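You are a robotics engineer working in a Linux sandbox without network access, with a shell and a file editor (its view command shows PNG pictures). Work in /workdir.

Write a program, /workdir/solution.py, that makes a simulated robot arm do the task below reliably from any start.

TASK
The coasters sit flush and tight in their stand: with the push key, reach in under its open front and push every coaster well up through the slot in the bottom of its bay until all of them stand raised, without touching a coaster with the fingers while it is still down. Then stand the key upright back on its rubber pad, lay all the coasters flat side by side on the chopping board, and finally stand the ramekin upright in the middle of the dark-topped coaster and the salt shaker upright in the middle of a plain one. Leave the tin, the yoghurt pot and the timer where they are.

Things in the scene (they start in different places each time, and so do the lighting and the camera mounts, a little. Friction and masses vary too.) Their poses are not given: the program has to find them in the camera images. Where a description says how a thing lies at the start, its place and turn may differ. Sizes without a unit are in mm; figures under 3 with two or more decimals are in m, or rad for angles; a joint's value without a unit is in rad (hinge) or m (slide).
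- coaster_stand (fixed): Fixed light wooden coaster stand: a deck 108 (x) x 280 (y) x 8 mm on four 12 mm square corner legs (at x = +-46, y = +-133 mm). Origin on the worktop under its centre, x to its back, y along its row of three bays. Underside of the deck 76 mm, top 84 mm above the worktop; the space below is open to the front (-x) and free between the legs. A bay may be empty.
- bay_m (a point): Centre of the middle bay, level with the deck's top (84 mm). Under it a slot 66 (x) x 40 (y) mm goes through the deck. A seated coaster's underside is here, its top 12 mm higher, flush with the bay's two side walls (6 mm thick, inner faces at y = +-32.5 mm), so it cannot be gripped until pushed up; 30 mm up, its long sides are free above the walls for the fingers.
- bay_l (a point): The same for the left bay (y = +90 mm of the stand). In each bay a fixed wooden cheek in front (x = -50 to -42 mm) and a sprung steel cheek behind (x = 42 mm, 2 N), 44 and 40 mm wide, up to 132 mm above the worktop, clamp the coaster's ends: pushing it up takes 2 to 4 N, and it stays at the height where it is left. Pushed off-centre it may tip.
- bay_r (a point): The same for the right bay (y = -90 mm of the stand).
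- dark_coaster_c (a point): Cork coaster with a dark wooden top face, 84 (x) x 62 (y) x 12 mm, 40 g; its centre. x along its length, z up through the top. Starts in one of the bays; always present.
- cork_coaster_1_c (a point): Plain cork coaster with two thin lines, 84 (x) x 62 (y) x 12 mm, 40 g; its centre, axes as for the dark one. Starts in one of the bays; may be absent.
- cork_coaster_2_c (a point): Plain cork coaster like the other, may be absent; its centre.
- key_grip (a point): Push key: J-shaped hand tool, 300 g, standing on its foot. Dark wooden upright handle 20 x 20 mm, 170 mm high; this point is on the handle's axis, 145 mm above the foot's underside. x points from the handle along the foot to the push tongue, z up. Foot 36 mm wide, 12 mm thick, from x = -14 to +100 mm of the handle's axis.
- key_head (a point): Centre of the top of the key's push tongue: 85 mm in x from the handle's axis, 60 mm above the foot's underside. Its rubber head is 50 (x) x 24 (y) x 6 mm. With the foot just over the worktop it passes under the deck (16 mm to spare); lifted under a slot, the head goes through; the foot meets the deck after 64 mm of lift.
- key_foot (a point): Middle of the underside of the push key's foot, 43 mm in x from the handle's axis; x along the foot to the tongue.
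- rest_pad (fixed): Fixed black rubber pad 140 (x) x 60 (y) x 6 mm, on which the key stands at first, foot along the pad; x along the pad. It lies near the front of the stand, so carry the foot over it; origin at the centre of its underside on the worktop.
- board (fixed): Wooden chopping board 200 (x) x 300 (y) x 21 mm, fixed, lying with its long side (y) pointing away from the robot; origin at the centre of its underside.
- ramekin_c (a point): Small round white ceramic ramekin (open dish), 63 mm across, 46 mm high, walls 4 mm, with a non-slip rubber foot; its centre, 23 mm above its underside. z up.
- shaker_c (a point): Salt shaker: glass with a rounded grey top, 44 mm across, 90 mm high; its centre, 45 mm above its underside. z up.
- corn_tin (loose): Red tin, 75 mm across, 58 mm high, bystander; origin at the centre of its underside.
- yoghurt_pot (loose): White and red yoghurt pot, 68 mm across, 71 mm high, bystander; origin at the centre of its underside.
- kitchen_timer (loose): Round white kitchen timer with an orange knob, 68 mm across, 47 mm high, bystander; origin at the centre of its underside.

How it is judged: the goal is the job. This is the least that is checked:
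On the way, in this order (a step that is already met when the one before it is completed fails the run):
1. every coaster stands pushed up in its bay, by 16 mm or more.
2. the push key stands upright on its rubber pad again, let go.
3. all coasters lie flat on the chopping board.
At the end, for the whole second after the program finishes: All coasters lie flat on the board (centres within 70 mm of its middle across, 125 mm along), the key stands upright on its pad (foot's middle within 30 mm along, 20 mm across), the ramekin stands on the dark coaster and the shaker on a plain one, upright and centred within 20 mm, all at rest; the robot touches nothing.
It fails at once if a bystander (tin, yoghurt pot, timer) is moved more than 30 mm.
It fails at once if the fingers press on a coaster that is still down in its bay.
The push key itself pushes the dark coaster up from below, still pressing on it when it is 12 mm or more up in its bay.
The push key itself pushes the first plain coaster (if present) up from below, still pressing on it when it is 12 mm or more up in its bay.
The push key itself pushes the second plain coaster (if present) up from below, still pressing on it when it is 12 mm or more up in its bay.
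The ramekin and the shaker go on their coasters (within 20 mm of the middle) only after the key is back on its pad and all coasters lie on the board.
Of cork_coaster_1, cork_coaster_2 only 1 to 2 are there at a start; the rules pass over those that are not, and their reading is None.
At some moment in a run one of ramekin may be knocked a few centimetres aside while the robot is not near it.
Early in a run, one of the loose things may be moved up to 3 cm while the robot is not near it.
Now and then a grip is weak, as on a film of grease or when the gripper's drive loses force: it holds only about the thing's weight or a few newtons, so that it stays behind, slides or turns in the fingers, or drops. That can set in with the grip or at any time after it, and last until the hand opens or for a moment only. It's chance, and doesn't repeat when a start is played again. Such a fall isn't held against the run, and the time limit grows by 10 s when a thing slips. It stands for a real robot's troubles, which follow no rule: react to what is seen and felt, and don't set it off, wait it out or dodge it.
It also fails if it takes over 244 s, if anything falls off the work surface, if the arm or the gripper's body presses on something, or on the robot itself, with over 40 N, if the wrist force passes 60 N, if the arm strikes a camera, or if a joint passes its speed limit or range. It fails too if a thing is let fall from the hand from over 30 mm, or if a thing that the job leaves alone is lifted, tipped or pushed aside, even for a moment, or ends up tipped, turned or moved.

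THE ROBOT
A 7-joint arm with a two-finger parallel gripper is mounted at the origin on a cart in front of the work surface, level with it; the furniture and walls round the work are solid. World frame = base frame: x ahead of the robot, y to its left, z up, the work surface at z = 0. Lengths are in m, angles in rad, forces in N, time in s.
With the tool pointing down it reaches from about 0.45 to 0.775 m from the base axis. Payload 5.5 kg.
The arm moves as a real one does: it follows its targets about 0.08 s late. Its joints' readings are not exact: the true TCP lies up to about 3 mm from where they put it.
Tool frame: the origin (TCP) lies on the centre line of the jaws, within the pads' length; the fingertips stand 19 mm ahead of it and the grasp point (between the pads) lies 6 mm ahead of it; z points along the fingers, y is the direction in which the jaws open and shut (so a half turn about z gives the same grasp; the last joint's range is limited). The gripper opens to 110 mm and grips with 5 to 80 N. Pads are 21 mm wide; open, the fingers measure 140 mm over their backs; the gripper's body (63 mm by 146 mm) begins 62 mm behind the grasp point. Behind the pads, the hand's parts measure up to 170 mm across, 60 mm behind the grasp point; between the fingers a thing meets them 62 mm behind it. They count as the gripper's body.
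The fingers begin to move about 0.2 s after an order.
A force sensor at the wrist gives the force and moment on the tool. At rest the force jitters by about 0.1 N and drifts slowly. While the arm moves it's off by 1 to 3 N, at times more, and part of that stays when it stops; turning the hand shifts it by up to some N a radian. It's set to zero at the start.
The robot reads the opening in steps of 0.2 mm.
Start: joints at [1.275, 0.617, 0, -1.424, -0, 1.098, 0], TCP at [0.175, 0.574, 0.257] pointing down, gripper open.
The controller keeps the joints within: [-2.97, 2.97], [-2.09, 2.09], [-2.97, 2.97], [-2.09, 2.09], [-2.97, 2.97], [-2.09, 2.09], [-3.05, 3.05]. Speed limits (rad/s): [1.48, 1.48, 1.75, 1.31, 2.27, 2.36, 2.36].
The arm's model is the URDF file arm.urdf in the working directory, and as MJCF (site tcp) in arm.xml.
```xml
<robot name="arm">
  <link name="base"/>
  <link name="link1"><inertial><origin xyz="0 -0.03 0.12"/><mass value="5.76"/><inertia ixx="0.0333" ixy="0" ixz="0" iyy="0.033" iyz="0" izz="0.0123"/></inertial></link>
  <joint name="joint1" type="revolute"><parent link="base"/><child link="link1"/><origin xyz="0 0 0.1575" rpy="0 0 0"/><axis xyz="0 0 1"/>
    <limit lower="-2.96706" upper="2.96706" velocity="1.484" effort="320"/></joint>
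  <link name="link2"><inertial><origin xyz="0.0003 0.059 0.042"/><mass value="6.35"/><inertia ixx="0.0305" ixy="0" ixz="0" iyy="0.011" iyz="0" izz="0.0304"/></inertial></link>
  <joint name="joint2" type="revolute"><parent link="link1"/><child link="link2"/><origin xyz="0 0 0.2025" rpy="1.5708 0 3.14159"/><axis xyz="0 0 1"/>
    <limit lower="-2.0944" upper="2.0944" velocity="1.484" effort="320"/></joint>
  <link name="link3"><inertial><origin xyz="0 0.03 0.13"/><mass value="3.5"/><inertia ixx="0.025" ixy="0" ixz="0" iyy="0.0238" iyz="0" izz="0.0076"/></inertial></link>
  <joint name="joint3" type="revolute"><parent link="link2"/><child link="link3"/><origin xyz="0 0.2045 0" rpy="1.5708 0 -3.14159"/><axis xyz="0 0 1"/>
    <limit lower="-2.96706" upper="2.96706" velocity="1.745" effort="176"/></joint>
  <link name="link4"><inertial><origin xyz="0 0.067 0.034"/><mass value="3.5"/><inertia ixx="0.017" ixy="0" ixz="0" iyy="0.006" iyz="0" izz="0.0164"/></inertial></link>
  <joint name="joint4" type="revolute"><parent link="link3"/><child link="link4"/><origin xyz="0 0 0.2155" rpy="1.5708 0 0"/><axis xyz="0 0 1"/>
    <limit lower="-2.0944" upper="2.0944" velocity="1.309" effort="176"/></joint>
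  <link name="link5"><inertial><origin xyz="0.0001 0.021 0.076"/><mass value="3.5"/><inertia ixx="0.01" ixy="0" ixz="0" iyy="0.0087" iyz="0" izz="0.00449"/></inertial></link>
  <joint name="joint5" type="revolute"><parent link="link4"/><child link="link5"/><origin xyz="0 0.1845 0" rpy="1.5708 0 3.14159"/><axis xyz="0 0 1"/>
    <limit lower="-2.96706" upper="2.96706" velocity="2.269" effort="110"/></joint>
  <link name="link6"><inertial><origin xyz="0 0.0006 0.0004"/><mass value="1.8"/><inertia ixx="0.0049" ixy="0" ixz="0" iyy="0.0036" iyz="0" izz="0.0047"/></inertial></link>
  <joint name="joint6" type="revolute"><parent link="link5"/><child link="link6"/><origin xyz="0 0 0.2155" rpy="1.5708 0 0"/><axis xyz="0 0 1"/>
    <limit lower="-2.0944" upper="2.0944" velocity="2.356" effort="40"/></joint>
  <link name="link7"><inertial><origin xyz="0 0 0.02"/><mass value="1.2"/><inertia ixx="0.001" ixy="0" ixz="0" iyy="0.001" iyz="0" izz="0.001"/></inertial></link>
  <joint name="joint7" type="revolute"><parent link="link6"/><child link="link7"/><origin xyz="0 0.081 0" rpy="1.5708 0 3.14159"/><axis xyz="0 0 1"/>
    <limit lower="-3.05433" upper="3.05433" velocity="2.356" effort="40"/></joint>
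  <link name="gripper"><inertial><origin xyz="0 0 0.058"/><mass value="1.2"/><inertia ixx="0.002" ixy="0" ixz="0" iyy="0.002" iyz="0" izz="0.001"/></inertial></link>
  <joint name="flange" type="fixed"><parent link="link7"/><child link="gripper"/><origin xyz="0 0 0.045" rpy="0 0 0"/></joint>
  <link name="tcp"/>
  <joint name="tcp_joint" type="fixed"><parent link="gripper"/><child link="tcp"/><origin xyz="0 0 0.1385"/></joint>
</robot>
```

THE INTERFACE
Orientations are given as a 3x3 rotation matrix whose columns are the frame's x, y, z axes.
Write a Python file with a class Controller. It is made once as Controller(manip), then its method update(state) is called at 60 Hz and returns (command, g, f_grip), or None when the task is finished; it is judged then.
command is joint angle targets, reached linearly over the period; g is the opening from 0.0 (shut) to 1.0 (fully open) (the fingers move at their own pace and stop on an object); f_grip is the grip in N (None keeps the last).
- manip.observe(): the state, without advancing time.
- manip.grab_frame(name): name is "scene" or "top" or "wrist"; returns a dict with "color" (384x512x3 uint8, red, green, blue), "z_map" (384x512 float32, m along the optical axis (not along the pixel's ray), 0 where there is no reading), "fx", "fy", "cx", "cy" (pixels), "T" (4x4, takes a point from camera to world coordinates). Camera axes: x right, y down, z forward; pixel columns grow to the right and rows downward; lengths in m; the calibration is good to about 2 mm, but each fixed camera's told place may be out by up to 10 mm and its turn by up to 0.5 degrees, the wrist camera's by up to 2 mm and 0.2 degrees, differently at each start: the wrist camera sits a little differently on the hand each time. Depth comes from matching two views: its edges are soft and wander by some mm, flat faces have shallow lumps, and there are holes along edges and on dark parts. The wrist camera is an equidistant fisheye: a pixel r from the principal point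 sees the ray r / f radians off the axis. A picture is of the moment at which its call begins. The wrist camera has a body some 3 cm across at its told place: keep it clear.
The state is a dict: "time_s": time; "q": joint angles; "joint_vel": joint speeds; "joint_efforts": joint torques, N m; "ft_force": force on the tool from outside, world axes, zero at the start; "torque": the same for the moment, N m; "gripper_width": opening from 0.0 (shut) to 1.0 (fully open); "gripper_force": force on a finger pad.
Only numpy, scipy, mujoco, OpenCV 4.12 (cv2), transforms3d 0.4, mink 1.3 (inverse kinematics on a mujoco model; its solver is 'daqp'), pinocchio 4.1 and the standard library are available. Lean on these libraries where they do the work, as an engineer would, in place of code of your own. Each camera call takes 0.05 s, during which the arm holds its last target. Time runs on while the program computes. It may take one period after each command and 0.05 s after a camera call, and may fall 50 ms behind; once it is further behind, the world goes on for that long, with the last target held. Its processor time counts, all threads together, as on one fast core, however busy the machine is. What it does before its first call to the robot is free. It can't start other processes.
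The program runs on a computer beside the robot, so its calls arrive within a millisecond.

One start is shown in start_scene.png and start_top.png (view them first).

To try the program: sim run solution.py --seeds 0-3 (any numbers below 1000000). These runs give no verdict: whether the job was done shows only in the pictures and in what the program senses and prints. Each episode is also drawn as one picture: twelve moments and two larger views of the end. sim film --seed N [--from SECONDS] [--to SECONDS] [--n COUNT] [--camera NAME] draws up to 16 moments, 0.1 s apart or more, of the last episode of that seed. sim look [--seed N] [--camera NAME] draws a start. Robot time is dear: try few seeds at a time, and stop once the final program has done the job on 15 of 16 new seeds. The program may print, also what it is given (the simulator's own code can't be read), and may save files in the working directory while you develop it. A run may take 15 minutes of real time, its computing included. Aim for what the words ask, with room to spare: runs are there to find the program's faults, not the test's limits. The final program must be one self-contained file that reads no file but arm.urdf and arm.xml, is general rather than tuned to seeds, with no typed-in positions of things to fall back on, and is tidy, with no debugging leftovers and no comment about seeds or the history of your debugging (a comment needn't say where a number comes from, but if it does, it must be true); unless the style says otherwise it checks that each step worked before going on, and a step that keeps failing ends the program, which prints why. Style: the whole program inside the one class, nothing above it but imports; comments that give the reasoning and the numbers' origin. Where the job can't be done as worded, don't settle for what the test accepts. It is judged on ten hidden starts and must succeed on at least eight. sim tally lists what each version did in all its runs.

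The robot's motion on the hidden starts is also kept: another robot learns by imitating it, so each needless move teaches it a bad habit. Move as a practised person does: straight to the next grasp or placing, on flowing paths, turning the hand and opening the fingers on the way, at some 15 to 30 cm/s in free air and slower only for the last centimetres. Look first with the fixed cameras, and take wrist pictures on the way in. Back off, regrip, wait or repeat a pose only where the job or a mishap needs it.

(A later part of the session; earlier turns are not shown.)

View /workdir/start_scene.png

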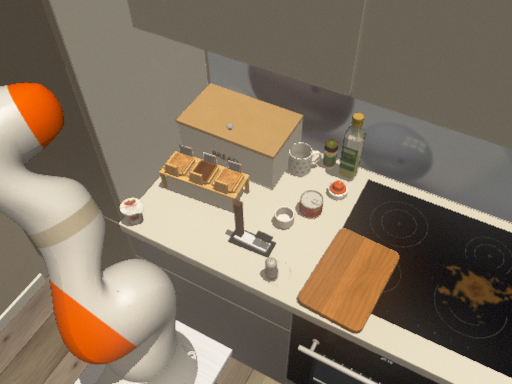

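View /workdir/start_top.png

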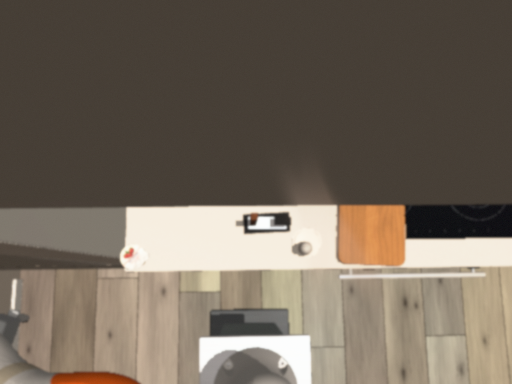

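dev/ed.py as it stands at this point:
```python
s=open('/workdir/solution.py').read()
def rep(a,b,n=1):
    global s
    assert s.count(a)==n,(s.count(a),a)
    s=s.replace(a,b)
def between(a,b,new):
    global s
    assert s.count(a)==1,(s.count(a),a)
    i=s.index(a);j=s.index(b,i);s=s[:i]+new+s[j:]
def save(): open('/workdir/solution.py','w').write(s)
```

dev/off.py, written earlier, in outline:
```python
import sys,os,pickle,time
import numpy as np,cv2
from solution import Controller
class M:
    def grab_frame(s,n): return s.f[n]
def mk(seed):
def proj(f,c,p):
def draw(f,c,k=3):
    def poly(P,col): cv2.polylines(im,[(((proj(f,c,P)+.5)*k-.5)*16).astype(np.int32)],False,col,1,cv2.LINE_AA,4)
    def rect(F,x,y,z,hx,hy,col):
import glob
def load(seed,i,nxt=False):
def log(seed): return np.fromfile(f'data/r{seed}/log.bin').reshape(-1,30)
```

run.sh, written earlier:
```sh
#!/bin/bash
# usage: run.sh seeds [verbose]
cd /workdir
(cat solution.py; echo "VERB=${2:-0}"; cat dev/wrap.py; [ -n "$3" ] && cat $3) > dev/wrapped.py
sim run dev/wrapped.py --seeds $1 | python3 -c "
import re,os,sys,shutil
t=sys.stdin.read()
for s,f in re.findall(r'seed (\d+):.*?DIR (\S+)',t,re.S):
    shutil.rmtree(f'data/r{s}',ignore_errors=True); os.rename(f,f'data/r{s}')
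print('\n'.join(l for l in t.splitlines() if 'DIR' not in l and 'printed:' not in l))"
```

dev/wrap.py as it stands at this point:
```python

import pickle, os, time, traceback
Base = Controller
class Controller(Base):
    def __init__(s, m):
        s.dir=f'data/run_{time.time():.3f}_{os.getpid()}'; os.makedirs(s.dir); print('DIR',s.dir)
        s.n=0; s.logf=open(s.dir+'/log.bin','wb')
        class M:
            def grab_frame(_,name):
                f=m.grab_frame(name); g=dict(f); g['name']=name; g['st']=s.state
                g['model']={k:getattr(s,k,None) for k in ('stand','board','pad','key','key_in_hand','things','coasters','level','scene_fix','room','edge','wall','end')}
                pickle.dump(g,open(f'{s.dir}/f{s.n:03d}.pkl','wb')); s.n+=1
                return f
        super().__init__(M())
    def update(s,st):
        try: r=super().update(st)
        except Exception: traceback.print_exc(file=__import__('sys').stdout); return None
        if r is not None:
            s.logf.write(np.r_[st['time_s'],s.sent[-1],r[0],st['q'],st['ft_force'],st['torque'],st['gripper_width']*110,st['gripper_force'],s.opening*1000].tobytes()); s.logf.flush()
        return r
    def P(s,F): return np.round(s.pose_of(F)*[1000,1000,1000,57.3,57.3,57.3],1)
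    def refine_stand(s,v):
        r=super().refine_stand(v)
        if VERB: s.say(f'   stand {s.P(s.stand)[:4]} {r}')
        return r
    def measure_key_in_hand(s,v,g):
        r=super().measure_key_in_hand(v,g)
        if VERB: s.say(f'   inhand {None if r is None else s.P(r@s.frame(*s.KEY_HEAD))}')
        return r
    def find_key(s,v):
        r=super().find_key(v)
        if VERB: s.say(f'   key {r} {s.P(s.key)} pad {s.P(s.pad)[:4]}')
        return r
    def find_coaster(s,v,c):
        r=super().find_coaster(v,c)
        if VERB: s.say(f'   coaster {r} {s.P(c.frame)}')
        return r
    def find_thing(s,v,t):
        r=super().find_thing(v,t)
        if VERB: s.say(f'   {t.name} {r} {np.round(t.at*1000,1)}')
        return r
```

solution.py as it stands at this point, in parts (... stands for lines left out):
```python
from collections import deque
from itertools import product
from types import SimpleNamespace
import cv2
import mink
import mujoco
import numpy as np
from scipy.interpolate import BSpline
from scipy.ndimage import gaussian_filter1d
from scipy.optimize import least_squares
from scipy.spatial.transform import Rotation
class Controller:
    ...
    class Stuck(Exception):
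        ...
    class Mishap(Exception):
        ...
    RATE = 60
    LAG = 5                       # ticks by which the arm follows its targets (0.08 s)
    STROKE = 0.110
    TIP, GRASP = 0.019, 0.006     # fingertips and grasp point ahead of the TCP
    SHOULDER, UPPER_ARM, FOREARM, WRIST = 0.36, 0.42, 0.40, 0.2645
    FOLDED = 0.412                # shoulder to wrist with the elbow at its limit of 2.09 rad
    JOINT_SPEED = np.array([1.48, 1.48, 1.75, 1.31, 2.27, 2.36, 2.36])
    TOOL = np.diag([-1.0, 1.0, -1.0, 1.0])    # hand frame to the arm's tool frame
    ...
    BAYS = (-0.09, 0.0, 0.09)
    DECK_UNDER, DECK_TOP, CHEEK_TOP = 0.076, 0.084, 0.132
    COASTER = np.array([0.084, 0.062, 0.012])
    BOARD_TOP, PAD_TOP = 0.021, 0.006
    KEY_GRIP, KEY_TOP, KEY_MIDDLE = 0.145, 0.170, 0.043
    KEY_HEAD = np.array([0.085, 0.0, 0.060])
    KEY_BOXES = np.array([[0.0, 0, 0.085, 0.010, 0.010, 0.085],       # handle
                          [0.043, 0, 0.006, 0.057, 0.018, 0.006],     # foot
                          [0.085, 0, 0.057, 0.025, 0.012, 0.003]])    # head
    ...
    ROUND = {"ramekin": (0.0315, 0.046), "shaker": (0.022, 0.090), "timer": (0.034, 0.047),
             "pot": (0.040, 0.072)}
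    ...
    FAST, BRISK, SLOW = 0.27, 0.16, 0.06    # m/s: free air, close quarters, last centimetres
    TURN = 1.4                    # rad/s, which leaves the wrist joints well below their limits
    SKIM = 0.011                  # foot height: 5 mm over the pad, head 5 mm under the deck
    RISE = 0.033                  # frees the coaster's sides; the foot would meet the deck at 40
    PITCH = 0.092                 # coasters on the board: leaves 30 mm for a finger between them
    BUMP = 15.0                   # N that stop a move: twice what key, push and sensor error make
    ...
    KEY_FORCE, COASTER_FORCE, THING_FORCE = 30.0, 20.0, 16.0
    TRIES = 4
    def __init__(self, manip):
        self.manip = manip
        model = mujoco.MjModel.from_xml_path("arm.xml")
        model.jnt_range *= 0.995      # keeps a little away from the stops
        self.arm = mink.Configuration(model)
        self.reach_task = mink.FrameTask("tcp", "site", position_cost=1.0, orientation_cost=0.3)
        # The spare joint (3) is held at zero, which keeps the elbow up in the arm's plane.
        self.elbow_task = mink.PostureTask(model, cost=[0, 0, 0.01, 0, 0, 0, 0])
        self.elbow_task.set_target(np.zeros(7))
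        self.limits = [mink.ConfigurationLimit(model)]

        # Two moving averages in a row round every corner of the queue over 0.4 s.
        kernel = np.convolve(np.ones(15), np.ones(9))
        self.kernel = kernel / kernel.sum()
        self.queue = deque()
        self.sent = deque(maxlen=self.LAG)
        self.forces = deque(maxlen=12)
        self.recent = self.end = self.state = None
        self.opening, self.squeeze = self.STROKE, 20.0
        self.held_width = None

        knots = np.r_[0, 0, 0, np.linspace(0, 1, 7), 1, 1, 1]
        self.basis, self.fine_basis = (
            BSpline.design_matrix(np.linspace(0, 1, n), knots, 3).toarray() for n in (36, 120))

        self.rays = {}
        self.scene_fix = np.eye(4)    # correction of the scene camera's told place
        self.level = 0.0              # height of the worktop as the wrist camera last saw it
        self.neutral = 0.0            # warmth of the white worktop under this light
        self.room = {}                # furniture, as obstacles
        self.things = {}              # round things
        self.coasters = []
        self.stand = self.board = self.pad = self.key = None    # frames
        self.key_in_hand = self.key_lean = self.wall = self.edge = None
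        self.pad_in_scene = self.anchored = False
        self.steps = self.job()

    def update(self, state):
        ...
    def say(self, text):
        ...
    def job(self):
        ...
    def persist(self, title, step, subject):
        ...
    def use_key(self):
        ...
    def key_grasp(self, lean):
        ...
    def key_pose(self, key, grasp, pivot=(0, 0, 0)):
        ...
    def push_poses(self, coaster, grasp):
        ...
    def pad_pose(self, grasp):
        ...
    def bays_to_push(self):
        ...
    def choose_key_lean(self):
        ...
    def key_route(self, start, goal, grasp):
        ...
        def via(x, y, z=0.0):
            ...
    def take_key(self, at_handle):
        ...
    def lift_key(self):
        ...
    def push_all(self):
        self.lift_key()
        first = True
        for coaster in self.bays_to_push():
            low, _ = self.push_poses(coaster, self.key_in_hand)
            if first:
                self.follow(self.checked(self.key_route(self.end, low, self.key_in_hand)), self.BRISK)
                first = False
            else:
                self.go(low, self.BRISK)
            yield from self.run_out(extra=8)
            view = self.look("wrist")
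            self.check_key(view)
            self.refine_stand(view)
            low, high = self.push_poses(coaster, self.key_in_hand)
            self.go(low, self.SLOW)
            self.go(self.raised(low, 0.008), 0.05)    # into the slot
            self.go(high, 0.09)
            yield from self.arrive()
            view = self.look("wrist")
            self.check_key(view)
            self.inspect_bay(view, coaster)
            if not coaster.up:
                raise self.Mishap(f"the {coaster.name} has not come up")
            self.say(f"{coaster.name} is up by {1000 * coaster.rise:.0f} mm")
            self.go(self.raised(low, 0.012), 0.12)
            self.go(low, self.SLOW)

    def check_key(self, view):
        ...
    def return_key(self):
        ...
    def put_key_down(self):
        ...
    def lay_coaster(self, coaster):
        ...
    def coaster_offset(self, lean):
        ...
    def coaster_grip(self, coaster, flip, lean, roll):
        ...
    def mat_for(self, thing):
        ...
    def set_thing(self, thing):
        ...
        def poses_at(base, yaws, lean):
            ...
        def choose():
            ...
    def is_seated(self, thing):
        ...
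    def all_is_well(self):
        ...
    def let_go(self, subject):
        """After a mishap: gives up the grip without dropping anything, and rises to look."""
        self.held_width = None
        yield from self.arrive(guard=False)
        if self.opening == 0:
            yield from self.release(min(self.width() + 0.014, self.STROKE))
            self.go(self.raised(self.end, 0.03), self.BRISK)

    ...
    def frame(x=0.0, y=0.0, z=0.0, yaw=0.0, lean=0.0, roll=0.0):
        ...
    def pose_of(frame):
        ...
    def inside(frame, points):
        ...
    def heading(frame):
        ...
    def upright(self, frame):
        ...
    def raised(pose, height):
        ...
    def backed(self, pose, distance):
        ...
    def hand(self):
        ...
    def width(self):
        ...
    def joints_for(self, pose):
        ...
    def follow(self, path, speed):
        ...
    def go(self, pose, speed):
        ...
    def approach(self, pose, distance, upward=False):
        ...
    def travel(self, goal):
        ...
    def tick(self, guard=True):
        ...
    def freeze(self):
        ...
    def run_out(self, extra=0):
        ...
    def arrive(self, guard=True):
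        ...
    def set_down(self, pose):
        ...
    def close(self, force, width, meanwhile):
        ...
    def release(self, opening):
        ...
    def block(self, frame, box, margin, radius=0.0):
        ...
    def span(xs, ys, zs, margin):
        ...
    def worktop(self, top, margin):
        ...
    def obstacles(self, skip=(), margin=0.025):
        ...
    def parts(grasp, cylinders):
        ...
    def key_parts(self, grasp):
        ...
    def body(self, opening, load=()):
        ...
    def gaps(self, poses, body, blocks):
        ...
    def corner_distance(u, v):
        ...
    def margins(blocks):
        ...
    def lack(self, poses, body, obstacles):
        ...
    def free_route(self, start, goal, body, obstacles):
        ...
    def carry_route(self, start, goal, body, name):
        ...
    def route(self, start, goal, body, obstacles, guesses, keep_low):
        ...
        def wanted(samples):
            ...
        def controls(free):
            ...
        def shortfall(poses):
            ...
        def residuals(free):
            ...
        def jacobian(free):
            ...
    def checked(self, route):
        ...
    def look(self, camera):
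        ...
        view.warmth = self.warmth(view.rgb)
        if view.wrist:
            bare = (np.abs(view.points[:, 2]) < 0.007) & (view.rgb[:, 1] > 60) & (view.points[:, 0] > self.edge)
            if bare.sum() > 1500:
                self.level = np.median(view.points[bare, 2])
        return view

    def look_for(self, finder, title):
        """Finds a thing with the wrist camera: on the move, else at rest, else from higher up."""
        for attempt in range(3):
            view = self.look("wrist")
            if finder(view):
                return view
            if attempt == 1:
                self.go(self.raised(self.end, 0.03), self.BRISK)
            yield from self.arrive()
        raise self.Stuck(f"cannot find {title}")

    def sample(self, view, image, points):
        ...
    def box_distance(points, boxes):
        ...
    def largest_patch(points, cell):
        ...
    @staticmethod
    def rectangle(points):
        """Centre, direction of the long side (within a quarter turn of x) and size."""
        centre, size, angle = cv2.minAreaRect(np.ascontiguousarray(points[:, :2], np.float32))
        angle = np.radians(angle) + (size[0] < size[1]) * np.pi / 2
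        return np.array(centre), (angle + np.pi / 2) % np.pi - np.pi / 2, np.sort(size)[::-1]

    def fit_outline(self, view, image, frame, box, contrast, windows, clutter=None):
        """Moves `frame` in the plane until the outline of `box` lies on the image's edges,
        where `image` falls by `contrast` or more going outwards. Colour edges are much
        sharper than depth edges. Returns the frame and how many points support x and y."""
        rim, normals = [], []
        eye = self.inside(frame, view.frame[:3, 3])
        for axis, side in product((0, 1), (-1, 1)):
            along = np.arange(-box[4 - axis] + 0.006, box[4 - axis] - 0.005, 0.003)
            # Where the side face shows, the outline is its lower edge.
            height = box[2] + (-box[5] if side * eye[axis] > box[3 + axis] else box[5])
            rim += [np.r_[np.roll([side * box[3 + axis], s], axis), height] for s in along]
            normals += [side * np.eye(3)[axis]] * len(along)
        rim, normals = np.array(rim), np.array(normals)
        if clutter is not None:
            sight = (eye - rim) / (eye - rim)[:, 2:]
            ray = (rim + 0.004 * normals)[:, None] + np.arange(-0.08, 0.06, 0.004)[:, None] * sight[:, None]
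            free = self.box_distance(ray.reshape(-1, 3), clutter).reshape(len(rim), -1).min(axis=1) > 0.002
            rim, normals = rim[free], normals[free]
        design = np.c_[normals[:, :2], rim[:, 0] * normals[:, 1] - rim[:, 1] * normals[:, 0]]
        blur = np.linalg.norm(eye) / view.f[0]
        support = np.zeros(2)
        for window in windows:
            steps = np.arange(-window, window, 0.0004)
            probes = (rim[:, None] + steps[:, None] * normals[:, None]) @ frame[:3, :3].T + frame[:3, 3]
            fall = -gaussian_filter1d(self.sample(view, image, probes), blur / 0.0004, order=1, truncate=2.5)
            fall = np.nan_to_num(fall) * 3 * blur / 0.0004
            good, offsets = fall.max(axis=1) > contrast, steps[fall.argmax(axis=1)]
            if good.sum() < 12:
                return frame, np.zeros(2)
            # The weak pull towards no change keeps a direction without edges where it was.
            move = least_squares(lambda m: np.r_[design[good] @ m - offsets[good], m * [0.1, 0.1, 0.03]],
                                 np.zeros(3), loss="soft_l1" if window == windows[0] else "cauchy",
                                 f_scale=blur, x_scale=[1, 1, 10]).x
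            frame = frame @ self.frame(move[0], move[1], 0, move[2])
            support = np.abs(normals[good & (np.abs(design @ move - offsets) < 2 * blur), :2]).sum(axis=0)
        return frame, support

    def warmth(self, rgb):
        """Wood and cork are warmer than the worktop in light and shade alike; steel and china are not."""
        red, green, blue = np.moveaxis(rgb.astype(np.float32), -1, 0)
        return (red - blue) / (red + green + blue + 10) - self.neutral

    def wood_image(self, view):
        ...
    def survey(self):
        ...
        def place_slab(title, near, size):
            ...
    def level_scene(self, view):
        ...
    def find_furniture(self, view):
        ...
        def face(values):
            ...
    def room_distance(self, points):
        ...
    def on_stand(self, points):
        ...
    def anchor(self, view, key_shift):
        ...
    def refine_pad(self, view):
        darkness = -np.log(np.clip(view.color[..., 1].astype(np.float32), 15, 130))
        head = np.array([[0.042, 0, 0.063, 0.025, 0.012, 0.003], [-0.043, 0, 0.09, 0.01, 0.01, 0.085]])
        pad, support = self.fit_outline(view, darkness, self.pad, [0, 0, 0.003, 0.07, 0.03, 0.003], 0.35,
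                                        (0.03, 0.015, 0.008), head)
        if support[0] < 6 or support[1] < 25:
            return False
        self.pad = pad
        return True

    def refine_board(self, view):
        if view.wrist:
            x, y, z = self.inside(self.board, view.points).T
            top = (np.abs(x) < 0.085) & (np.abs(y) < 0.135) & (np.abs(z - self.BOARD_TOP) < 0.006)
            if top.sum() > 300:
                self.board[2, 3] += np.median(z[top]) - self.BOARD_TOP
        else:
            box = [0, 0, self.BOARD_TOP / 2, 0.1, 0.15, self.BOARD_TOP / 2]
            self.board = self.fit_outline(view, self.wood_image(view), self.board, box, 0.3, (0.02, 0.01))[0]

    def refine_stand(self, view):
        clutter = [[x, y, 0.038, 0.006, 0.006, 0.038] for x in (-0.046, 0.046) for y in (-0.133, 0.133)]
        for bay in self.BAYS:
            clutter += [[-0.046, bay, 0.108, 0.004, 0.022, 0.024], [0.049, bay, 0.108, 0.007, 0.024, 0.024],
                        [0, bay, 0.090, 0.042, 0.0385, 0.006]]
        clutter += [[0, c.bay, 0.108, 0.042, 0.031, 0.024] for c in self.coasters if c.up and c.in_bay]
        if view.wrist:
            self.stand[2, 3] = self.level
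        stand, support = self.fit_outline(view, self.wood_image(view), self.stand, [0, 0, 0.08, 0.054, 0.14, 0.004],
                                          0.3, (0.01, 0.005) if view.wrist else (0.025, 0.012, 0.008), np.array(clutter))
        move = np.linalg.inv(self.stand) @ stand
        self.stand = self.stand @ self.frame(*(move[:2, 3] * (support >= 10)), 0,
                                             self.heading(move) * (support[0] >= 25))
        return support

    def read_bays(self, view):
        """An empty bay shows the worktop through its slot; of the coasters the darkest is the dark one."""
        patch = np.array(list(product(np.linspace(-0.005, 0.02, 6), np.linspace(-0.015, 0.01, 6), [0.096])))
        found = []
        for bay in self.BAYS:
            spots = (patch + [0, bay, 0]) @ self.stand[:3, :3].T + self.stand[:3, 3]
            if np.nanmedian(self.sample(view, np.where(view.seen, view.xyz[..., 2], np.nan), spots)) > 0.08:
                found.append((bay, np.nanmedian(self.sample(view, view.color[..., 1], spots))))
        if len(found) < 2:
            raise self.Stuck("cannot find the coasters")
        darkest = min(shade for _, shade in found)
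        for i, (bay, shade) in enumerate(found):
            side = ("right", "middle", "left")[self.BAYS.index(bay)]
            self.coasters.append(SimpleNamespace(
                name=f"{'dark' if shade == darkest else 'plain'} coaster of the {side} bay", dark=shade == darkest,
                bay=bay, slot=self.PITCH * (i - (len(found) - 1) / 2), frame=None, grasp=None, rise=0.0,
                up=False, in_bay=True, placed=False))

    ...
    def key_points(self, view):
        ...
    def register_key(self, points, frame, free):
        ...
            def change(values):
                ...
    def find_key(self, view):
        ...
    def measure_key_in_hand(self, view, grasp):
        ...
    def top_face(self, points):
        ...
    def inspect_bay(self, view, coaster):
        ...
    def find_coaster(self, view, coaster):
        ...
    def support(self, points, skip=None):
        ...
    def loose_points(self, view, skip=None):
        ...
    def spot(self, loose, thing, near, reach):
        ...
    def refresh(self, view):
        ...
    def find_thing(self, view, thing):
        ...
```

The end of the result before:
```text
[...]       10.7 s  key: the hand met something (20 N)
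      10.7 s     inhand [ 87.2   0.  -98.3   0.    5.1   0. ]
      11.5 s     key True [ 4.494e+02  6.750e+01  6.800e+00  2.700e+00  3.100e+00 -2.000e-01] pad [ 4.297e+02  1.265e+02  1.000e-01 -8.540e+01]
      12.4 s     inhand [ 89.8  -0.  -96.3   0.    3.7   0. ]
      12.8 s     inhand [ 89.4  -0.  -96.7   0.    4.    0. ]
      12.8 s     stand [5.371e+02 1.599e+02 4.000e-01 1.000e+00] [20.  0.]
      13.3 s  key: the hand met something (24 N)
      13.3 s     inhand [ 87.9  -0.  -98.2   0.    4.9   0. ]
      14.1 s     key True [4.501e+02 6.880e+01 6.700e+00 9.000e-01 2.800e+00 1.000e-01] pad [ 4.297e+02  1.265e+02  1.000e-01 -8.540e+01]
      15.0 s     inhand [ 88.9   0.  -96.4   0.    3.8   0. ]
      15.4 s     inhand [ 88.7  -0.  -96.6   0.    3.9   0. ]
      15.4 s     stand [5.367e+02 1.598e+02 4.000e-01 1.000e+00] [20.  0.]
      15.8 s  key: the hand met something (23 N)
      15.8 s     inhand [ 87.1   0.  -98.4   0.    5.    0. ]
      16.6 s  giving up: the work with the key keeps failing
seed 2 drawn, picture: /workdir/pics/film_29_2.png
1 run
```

```bash
cd /workdir/dev; python3 - <<'E'
from ed import *
between("    def fit_outline(","    def warmth(self",'''    def fit_outline(self, view, image, frame, box, contrast, reach, clutter=None):
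        """Moves `frame` in the plane, by up to `reach`, until the outline of `box` lies where
        `image` falls by `contrast` or more going outwards: colour edges are much sharper than
        depth edges. Parts of the outline that `clutter` boxes cover or adjoin are left out.
        Returns the frame and how many points support its x and its y."""
        rim, normals = [], []
        eye = self.inside(frame, view.frame[:3, 3])
        for axis, side in product((0, 1), (-1, 1)):
            along = np.arange(-box[4 - axis] + 0.006, box[4 - axis] - 0.005, 0.003)
            # Where the side face shows, the outline is its lower edge.
            height = box[2] + (-box[5] if side * eye[axis] > box[3 + axis] else box[5])
            rim += [[side * box[3], s, height] if axis == 0 else [s, side * box[4], height] for s in along]
            normals += [side * np.eye(3)[axis]] * len(along)
        rim, normals = np.array(rim), np.array(normals)
        if clutter is not None:
            start, sight = (rim + 0.004 * normals)[:, None], (eye - rim)[:, None] + 1e-9
            hits = np.array([(clutter[:, :3] + side * (clutter[:, 3:] + 0.002) - start) / sight for side in (-1, 1)])
            free = np.all(hits.min(axis=0).max(axis=2) > hits.max(axis=0).min(axis=2), axis=1)
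            rim, normals = rim[free], normals[free]
        design = np.c_[normals[:, :2], rim[:, 0] * normals[:, 1] - rim[:, 1] * normals[:, 0]]
        pixel, step = np.linalg.norm(eye) / view.f[0], 0.0004

        def edges(window, blur):
            offsets = np.arange(-window, window, step)
            probes = (rim[:, None] + offsets[:, None] * normals[:, None]) @ frame[:3, :3].T + frame[:3, 3]
            slope = gaussian_filter1d(self.sample(view, image, probes), blur / step, order=1, truncate=2.5)
            return offsets, np.nan_to_num(-slope) * 3 * blur / step

        # The whole outline votes first, so that no single stray edge can capture the fit.
        offsets, fall = edges(reach + 0.02, max(pixel, 0.0015))
        fall, shifts, votes = np.clip(fall, 0, 2.5 * contrast) / contrast, np.arange(-reach, reach, 0.001), []
        for turn in np.arange(-0.02, 0.0201, 0.002) / max(box[3:5]):
            moved = shifts[:, None] * normals.sum(axis=1) + turn * design[:, 2]
            found = fall[np.arange(len(rim)), np.clip((moved - offsets[0]) / step, 0, len(offsets) - 1).astype(int)]
            score = found @ np.abs(normals[:, :2]) - 200 * np.abs(shifts)[:, None]
            votes.append((score.max(axis=0).sum() - 20 * abs(turn), *shifts[score.argmax(axis=0)], 0, turn))
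        frame = frame @ self.frame(*max(votes)[1:])

        offsets, fall = edges(0.003 + 2 * pixel, pixel)
        good, offsets = fall.max(axis=1) > contrast, offsets[fall.argmax(axis=1)]
        # The weak pull towards no change keeps a direction without edges where it was.
        move = least_squares(lambda m: np.r_[design[good] @ m - offsets[good], m * [0.1, 0.1, 0.03]],
                             np.zeros(3), loss="cauchy", f_scale=pixel, x_scale=[1, 1, 10]).x
        support = np.abs(normals[good & (np.abs(design @ move - offsets) < 2 * pixel), :2]).sum(axis=0)
        return frame @ self.frame(move[0], move[1], 0, move[2]), support

''')
between("        head = np.array([[0.042","        if support[0] < 6",'''        key = np.c_[self.inside(self.pad, self.KEY_BOXES[:, :3] @ self.key[:3, :3].T + self.key[:3, 3]),
                    self.KEY_BOXES[:, 3:]]
        pad, support = self.fit_outline(view, darkness, self.pad, [0, 0, 0.003, 0.07, 0.03, 0.003], 0.35,
                                        0.03, key[[0, 2]])
''')
rep("box, 0.3, (0.02, 0.01))[0]","box, 0.3, 0.02)[0]")
between("        stand, support = self.fit_outline(view, self.wood_image(view), self.stand","    def read_bays",'''        stand, support = self.fit_outline(view, self.wood_image(view), self.stand, [0, 0, 0.08, 0.054, 0.14, 0.004],
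                                          0.3, 0.025, np.array(clutter))
        move, known = np.linalg.inv(self.stand) @ stand, support >= 12
        self.stand = self.stand @ self.frame(*(move[:2, 3] * known), 0, self.heading(move) * (support[0] >= 40))
        if view.wrist:
            # The front cheeks, 44 mm wide, tell y from depth where neither end of the deck shows.
            x, y, z = self.inside(self.stand, view.points).T
            tops = (np.abs(x + 0.047) < 0.008) & (np.abs(z - self.CHEEK_TOP) < 0.008)
            shifts = []
            for bay in self.BAYS:
                across = y[tops & (np.abs(y - bay) < 0.045)] - bay
                if len(across) > 40 and abs(np.ptp(np.percentile(across, [2, 98])) - 0.041) < 0.005:
                    shifts.append(np.mean(np.percentile(across, [2, 98])))
            self.dbg = np.round(np.array(shifts) * 1000, 1)
            if shifts and (not known[1] or abs(np.median(shifts)) > 0.005):
                self.stand, known[1] = self.stand @ self.frame(0, np.median(shifts)), True
        self.dbg2 = support
        return known.all()

''')
rep('''            view = self.look("wrist")
            self.check_key(view)
            self.refine_stand(view)
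''','''            self.check_key((yield from self.look_for(self.refine_stand, "the stand")))
''')
save()
E
sed -i "s/{s.P(s.stand)\[:4\]} {r}/{s.P(s.stand)[:4]} {r} {getattr(s,'dbg',0)} {getattr(s,'dbg2',0)}/; s/^Base = Controller/Base = Controller; np.set_printoptions(suppress=True)/" wrap.py
python3 - <<'E'
from off import *
c,f=load(2,0,True);v=c.look('scene');print(c.pose_of(c.pad),c.refine_pad(v),c.pose_of(c.pad))
c,f=load(2,1);c.neutral=.03;c.pad_in_scene=True;v=c.look('wrist');k=c.key;c.find_key(v);c.anchor(v,(c.key-k)[:2,3]);print(c.pose_of(c.pad),c.pose_of(c.stand),c.dbg,c.dbg2)
for i in range(3,12):
    c,f=load(2,i);c.neutral=.03;t=time.time();v=c.look('wrist');t1=time.time();r=c.refine_stand(v);print(i,r,c.pose_of(c.stand),c.dbg,c.dbg2,t1-t,time.time()-t1)
E
python3 t2.py | cut -c1-150
```

```text
[ 0.4144  0.1129  0.     -1.5113  0.      0.    ] True [ 0.4144  0.1129  0.     -1.5128  0.      0.    ]
[ 0.4315  0.1052  0.0001 -1.4983  0.      0.    ] [0.5432 0.14   0.0001 0.0171 0.     0.    ] [ 0.4 -1.3] [78. 28.]
3 True [0.5428 0.1398 0.0003 0.022  0.     0.    ] [-20.1] [67.  0.] 0.01725316047668457 0.012600898742675781
4 False [0.5433 0.139  0.0005 0.017  0.     0.    ] [ 1.3 -1.6 -3. ] [ 1. 28.] 0.020392179489135742 0.00993967056274414
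5 False [0.5401 0.1386 0.0006 0.017  0.     0.    ] [ 1.3 -1.3] [ 1. 32.] 0.020617961883544922 0.01137399673461914
6 True [0.5408 0.1389 0.0005 0.017  0.     0.    ] [ 0.9 -1.7] [29. 32.] 0.01976752281188965 0.010264396667480469
0 [0.26 0.97 0.19 0.05] [ 0.4713 -0.0161 -1.6232] [0.86, 0.81, 0.95, 0.7, 0.86] 0.554 lean 30.0 roll [0. 3.] [(True, 0.0006, 0.161), (True, 0.0013, 0.
1 [0.26 1.44 0.47 0.06] [ 0.5354  0.1492 -1.4137] [0.83, 0.8, 0.88, 0.86, 0.86] 0.556 lean 38.0 roll [ 0. -0.] [(True, 0.0043, 0.163), (True, 0.0036, 
2 [0.26 0.05 0.04 0.03] [ 0.4108  0.1501 -1.309 ] [0.88, 0.74, 0.9, 0.76, 0.74] 0.556 lean 0.0 roll [0. 0.] [(True, 0.0, 0.162), (True, 0.0001, 0.162)
3 [0.23 0.05 0.05 0.07] [ 0.4265  0.0059 -1.5708] [0.87, 0.74, 0.78, 0.68, 0.79] 0.553 lean 0.0 roll [0. 0.] [(True, 0.0004, 0.162), (True, 0.0, 0.162
4 [0.24 0.12 0.13 0.02] [ 0.3972  0.1049 -1.4137] [0.89, 0.82, 0.87, 0.59, 0.85] 0.557 lean 0.0 roll [0. 0.] [(True, 0.0004, 0.162), (True, 0.0002, 0.
5 [0.23 0.17 0.16 0.07] [ 0.4623 -0.0106 -1.5708] [0.86, 0.74, 0.87, 0.73, 0.89] 0.557 lean 0.0 roll [0. 0.] [(True, 0.0005, 0.162), (True, 0.0007, 0.
6 [0.26 0.03 0.02 0.02] [ 0.433   0.1537 -1.5184] [0.83, 0.79, 0.93, 0.7, 0.88] 0.556 lean 0.0 roll [0. 0.] [(True, 0.0, 0.162), (True, 0.0, 0.162), (
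7 [0.26 0.08 0.07 0.06] [ 0.4223  0.1294 -1.4661] [0.87, 0.79, 0.94, 0.73, 0.79] 0.552 lean 0.0 roll [0. 3.] [(True, 0.0005, 0.162), (True, 0.0004, 0.
8 [0.23 0.66 0.16 0.05] [ 0.4211 -0.081  -1.5708] [0.86, 0.81, 0.86, 0.76, 0.57] 0.556 lean 38.0 roll [0. 0.] [(True, 0.0006, 0.161), (True, 0.0021, 0
9 [0.23 0.04 0.04 0.06] [ 0.4186  0.1088 -1.4137] [0.93, 0.83, 0.9, 0.84, 0.75] 0.553 lean 0.0 roll [0. 0.] [(True, 0.0002, 0.162), (True, 0.0, 0.162)
10 [0.24 0.13 0.12 0.06] [ 0.4236  0.0231 -1.6232] [0.79, 0.76, 0.84, 0.84, 0.77] 0.555 lean 0.0 roll [0. 0.] [(True, 0.0005, 0.163), (True, 0.0007, 0
11 [0.23 0.1  0.1  0.05] [ 0.4047  0.0467 -1.4661] [0.76, 0.74, 0.97, 0.86, 0.75] 0.557 lean 0.0 roll [-1.  0.] [(True, 0.0004, 0.162), (True, 0.0, 0.
12 [0.24 0.15 0.14 0.06] [ 0.4953 -0.0853 -1.309 ] [0.87, 0.73, 0.9, 0.59, 0.71] 0.559 lean 0.0 roll [0. 0.] [(True, 0.0007, 0.162), (True, 0.0006, 0.
13 [0.23 0.08 0.07 0.05] [ 0.4053  0.0084 -1.5708] [0.82, 0.74, 0.91, 0.81, 0.8] 0.553 lean 0.0 roll [-2.  0.] [(True, 0.0006, 0.162), (True, 0.0006, 
14 [0.23 0.06 0.05 0.06] [ 0.4162  0.0968 -1.5708] [0.85, 0.77, 0.94, 0.86, 0.86] 0.553 lean 0.0 roll [0. 0.] [(True, 0.0003, 0.162), (True, 0.0, 0.16
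15 [0.23 0.05 0.04 0.06] [ 0.4339  0.0727 -1.5708] [0.88, 0.72, 0.88, 0.84, 0.8] 0.555 lean 0.0 roll [0. 0.] [(True, 0.0, 0.162), (True, 0.0001, 0.162
16 [0.23 0.14 0.13 0.06] [ 0.5154 -0.0893 -1.5184] [0.79, 0.69, 0.89, 0.76, 0.75] 0.556 lean 0.0 roll [0. 2.] [(True, 0.0016, 0.162), (True, 0.0012, 0
17 [0.24 0.03 0.02 0.02] [ 0.4056  0.1344 -1.4661] [0.87, 0.84, 0.93, 0.89, 0.62] 0.555 lean 0.0 roll [0. 0.] [(True, 0.0, 0.162), (True, 0.0, 0.162),
18 [0.27 0.05 0.04 0.06] [ 0.4492  0.0451 -1.4137] [0.87, 0.77, 0.84, 0.86, 0.87] 0.552 lean 0.0 roll [0. 0.] [(True, 0.0003, 0.162), (True, 0.0, 0.16
19 [0.23 0.05 0.05 0.06] [ 0.4202  0.038  -1.4661] [0.9, 0.78, 0.72, 0.54, 0.75] 0.556 lean 0.0 roll [0. 0.] [(True, 0.0004, 0.162), (True, 0.0, 0.162
20 [0.24 0.49 0.15 0.06] [ 0.4013 -0.0748 -1.5708] [0.85, 0.79, 1.0, 0.92, 0.76] 0.557 lean 30.0 roll [0. 0.] [(True, 0.0006, 0.161), (True, 0.0013, 0
21 [0.24 0.03 0.02 0.05] [ 0.4533  0.0894 -1.6755] [0.83, 0.8, 0.9, 1.0, 0.77] 0.558 lean 0.0 roll [0. 0.] [(True, 0.0, 0.162), (True, 0.0, 0.162), (T
22 [0.26 0.04 0.03 0.06] [ 0.4441  0.053  -1.5708] [0.81, 0.74, 0.92, 0.65, 0.68] 0.558 lean 0.0 roll [0. 0.] [(True, 0.0, 0.162), (True, 0.0001, 0.16
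23 [0.27 0.03 0.02 0.02] [ 0.4263  0.1878 -1.4661] [0.84, 0.53, 0.94, 0.73, 0.51] 0.56 lean 0.0 roll [0. 0.] [(True, 0.0, 0.162), (True, 0.0, 0.162), 
Traceback (most recent call last):
  File "<stdin>", line 5, in <module>
  File "/workdir/solution.py", line 836, in look
    shot = self.manip.grab_frame(camera)
  File "/workdir/dev/off.py", line 8, in grab_frame
    def grab_frame(s,n): return s.f[n]
                                ~~~^^^
KeyError: 'wrist'
```

```bash
cd /workdir/dev; python3 - <<'E'
from off import *
import solution,sys
ims=[]
for i in (4,6):
    c,f=load(2,i);c.neutral=.03;v=c.look('wrist')
    loc={}
    def tr(fr,ev,a):
        if fr.f_code.co_name=='fit_outline':
            if ev=='return': loc.update(fr.f_locals)
            return tr
    sys.settrace(tr);c.refine_stand(v);sys.settrace(None)
    im=cv2.resize(np.hstack([f['color'][...,::-1],cv2.cvtColor((c.wood_image(v)*255).astype(np.uint8),cv2.COLOR_GRAY2BGR)]),None,fx=2,fy=2)
    F=loc['frame'];P=proj(f,c,loc['rim']@F[:3,:3].T+F[:3,3])
    for p,g in zip(P,loc['good']): cv2.circle(im,np.int32(p*2),2,(0,255,0) if g else (0,0,255),-1)
    print(max(loc['votes']));ims.append(im)
cv2.imwrite('pics/a.png',np.vstack(ims))
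E
```

View /workdir/pics/a.png

```text
(np.float64(110.54790668785571), np.float64(-0.010999999999999989), np.float64(-0.020999999999999998), 0, np.float64(-1.2390881971262906e-16))
(np.float64(112.08450030038532), np.float64(2.0816681711721685e-17), np.float64(-0.020999999999999998), 0, np.float64(0.014285714285714148))
```

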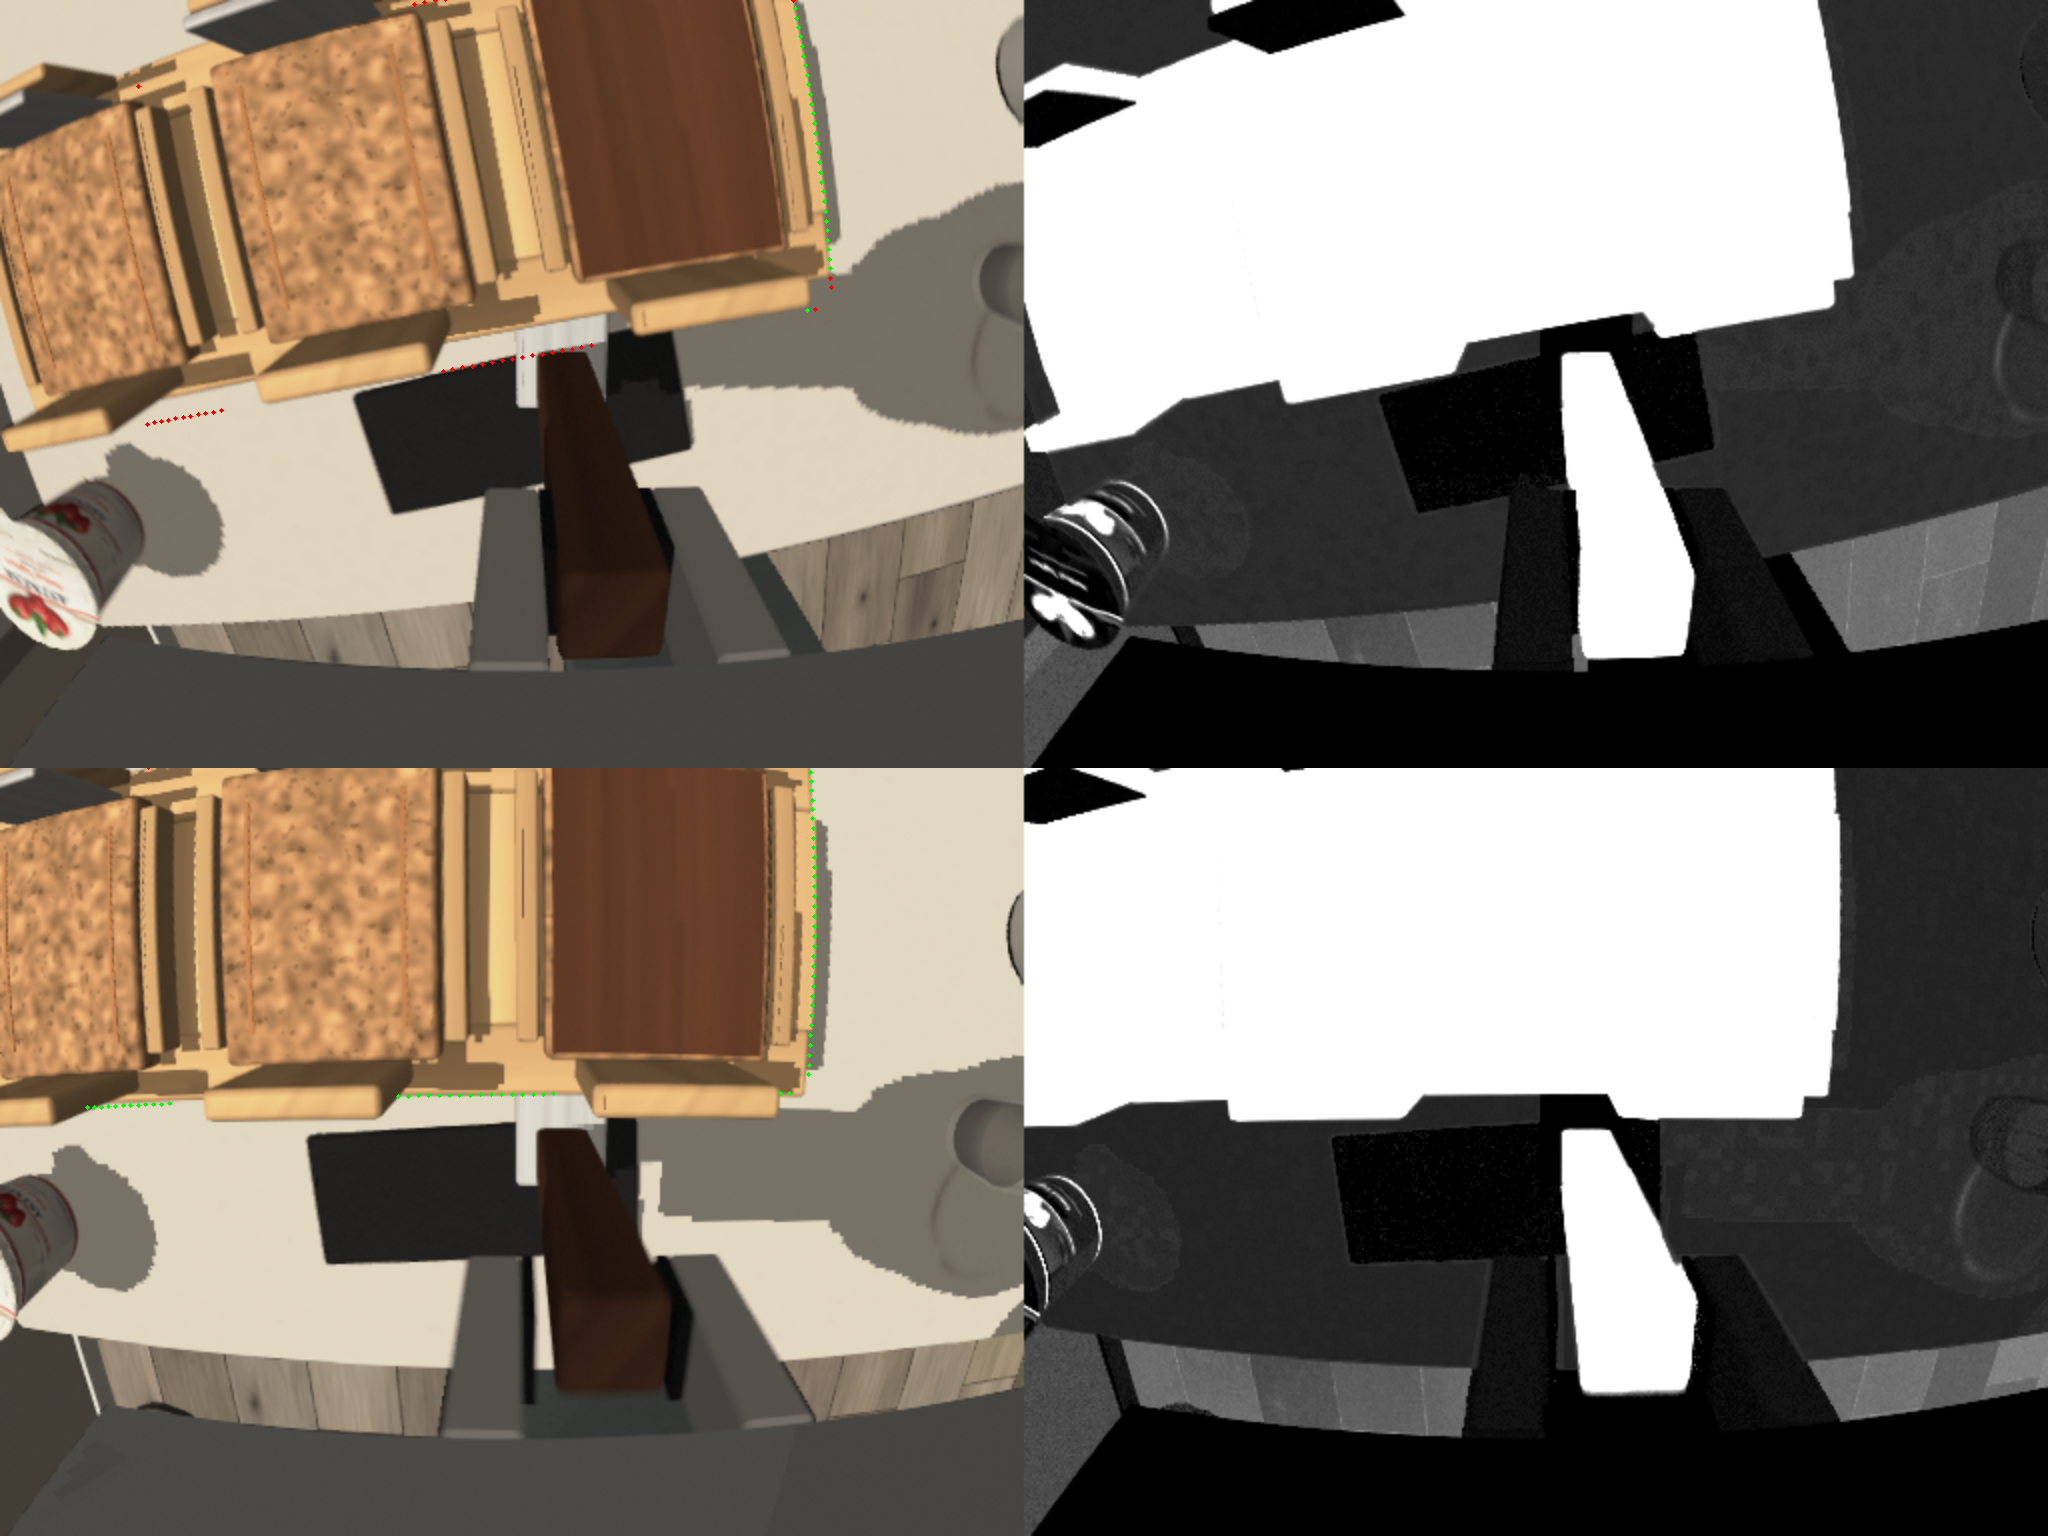

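```bash
cd /workdir/dev; python3 - <<'E'
from ed import *
between("        stand, support = self.fit_outline(view, self.wood_image(view), self.stand","    def read_bays",'''        wood = self.wood_image(view)
        # After a long move other parts of the outline are free of the cheeks, so fit again.
        for _ in range(3):
            stand, support = self.fit_outline(view, wood, self.stand, [0, 0, 0.08, 0.054, 0.14, 0.004],
                                              0.3, 0.025, np.array(clutter))
            move, known = np.linalg.inv(self.stand) @ stand, support >= 12
            self.stand = self.stand @ self.frame(*(move[:2, 3] * known), 0, self.heading(move) * (support[0] >= 35))
            if np.abs(move[:2, 3] * known).max() < 0.004:
                break
        if not view.wrist:
            return False
        # Where neither end of the deck shows, the nearest front cheek (44 mm wide) tells y.
        x, y, z = self.inside(self.stand, view.points).T
        y = y - min(self.BAYS, key=lambda bay: abs(bay - self.inside(self.stand, view.frame[:3, 3])[1]))
        across = y[(np.abs(x + 0.047) < 0.008) & (np.abs(y) < 0.045) & (np.abs(z - self.CHEEK_TOP) < 0.008)]
        if not known[1] and len(across) > 40:
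            low, high = np.percentile(across, [2, 98])
            if abs(high - low - 0.041) < 0.005 and (abs(low + high) > 0.008 or not self.stand_known[1]):
                self.stand, known[1] = self.stand @ self.frame(0, (low + high) / 2), True
        self.stand_known |= known
        self.dbg = support
        return self.stand_known.all()

''')
rep("        self.pad_in_scene = self.anchored = False\n","        self.pad_in_scene = self.anchored = False\n        self.stand_known = np.zeros(2, bool)    # has the wrist camera measured its x, its y?\n")
rep('self.look_for(self.refine_stand, "the stand")','self.look_for(self.refine_stand, "the stand", rise=0.0)')
rep("def look_for(self, finder, title):","def look_for(self, finder, title, rise=0.03):")
rep("self.go(self.raised(self.end, 0.03), self.BRISK)\n            yield from self.arrive()","self.go(self.raised(self.end, rise), self.BRISK)\n            yield from self.arrive()")
save()
E
./run.sh 2 1
```

```text
seed 2: ran (53.95 s, 0.22 s of it while the program computed)
  peaks (forces smoothed over 0.04 s; joint_speed as a share of its limit): {'wrist_N': 27.96, 'joint_speed': 0.71}
       0.0 s     stand [524.2 146.4   0.    0.6] False 0 0
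       2.5 s     key True [432.1 149.    6.3 -80.6  -0.1   0.4] pad [414.5 112.6   0.  -86.7]
       2.5 s     stand [543.2 140.    0.1   1. ] True [77. 28.] 0
       3.9 s     inhand [ 85.6   0.  -90.8   0.    0.    0. ]
       5.2 s     stand [542.8 139.9   0.3   1. ] True [30. 33.] 0
       5.2 s     inhand [ 85.5   0.  -91.    0.    0.1   0. ]
       6.2 s     inhand [ 85.2   0.  -91.2   0.    0.3   0. ]
       6.2 s  plain coaster of the left bay is up by 31 mm
       7.5 s     stand [541.8 139.9   0.2   1. ] True [29.  5.] 0
       7.5 s     inhand [ 85.5   0.  -90.9   0.    0.    0. ]
       8.5 s     inhand [ 85.1   0.  -91.2   0.    0.3   0. ]
       8.5 s  plain coaster of the middle bay is up by 31 mm
       9.7 s     stand [540.9 137.8   0.5   1. ] True [28. 33.] 0
       9.7 s     inhand [ 85.4   0.  -90.9   0.    0.1   0. ]
      10.8 s     inhand [ 85.3   0.  -91.1   0.    0.2   0. ]
      10.8 s  dark coaster of the right bay is up by 32 mm
      12.4 s     inhand [ 85.5   0.  -90.9   0.    0.    0. ]
      13.6 s     key True [427.8 147.6   6.4 -86.1  -0.    0.3] pad [431.6 104.9   0.1 -85.7]
      13.6 s  key is back on its pad
      14.8 s     stand [540.2 138.    0.6   1.5] True [102.  33.] 0
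      14.8 s     coaster True [542.6  48.6 123.6   1.5   0.2   0.1]
      19.4 s     coaster True [ 407.3 -354.1   28.1  -85.6    0.2   -0.1]
      19.4 s  dark coaster of the right bay lies on the board
      21.5 s     stand [540.9 138.9   0.6   1.5] True [95. 33.] 0
      21.5 s     coaster True [540.9 137.8 122.7   1.5   0.3   0.1]
      26.3 s     coaster True [ 499.6 -348.5   27.8  -86.5   -0.    -0.1]
      26.3 s  plain coaster of the middle bay lies on the board
      28.7 s     stand [541.9 138.9   0.5   1.5] True [90. 35.] 0
      28.7 s     coaster True [539.7 227.3 122.7   1.5   0.2   0.2]
      33.8 s     coaster True [ 591.3 -342.5   28.   -86.     0.    -0.1]
      33.8 s  plain coaster of the left bay lies on the board
      34.6 s     ramekin True [ 561.1 -176.8    0.7]
      38.7 s     ramekin True [ 407.3 -353.6   34.1]
      38.7 s  ramekin stands on the dark coaster of the right bay
      39.7 s     shaker True [ 463.8 -138.5    0.4]
      44.0 s     shaker True [ 500.6 -347.9   33.8]
      44.0 s  shaker stands on the plain coaster of the middle bay
      44.3 s     ramekin True [ 470.8 -395.8   21.3]
      44.9 s     ramekin True [ 469.8 -397.7   21.3]
      48.3 s     ramekin True [ 395.2 -345.5   34.1]
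      48.3 s  set the ramekin: it does not stand in the middle of its coaster
      49.1 s     ramekin True [ 400.  -350.6   34.1]
      52.3 s     ramekin True [ 404.9 -351.9   34.1]
      52.3 s  ramekin stands on the dark coaster of the right bay
      52.6 s     ramekin True [ 405.1 -351.8   34.1]
      52.6 s  done
seed 2 drawn, picture: /workdir/pics/film_30_2.png
1 run
```

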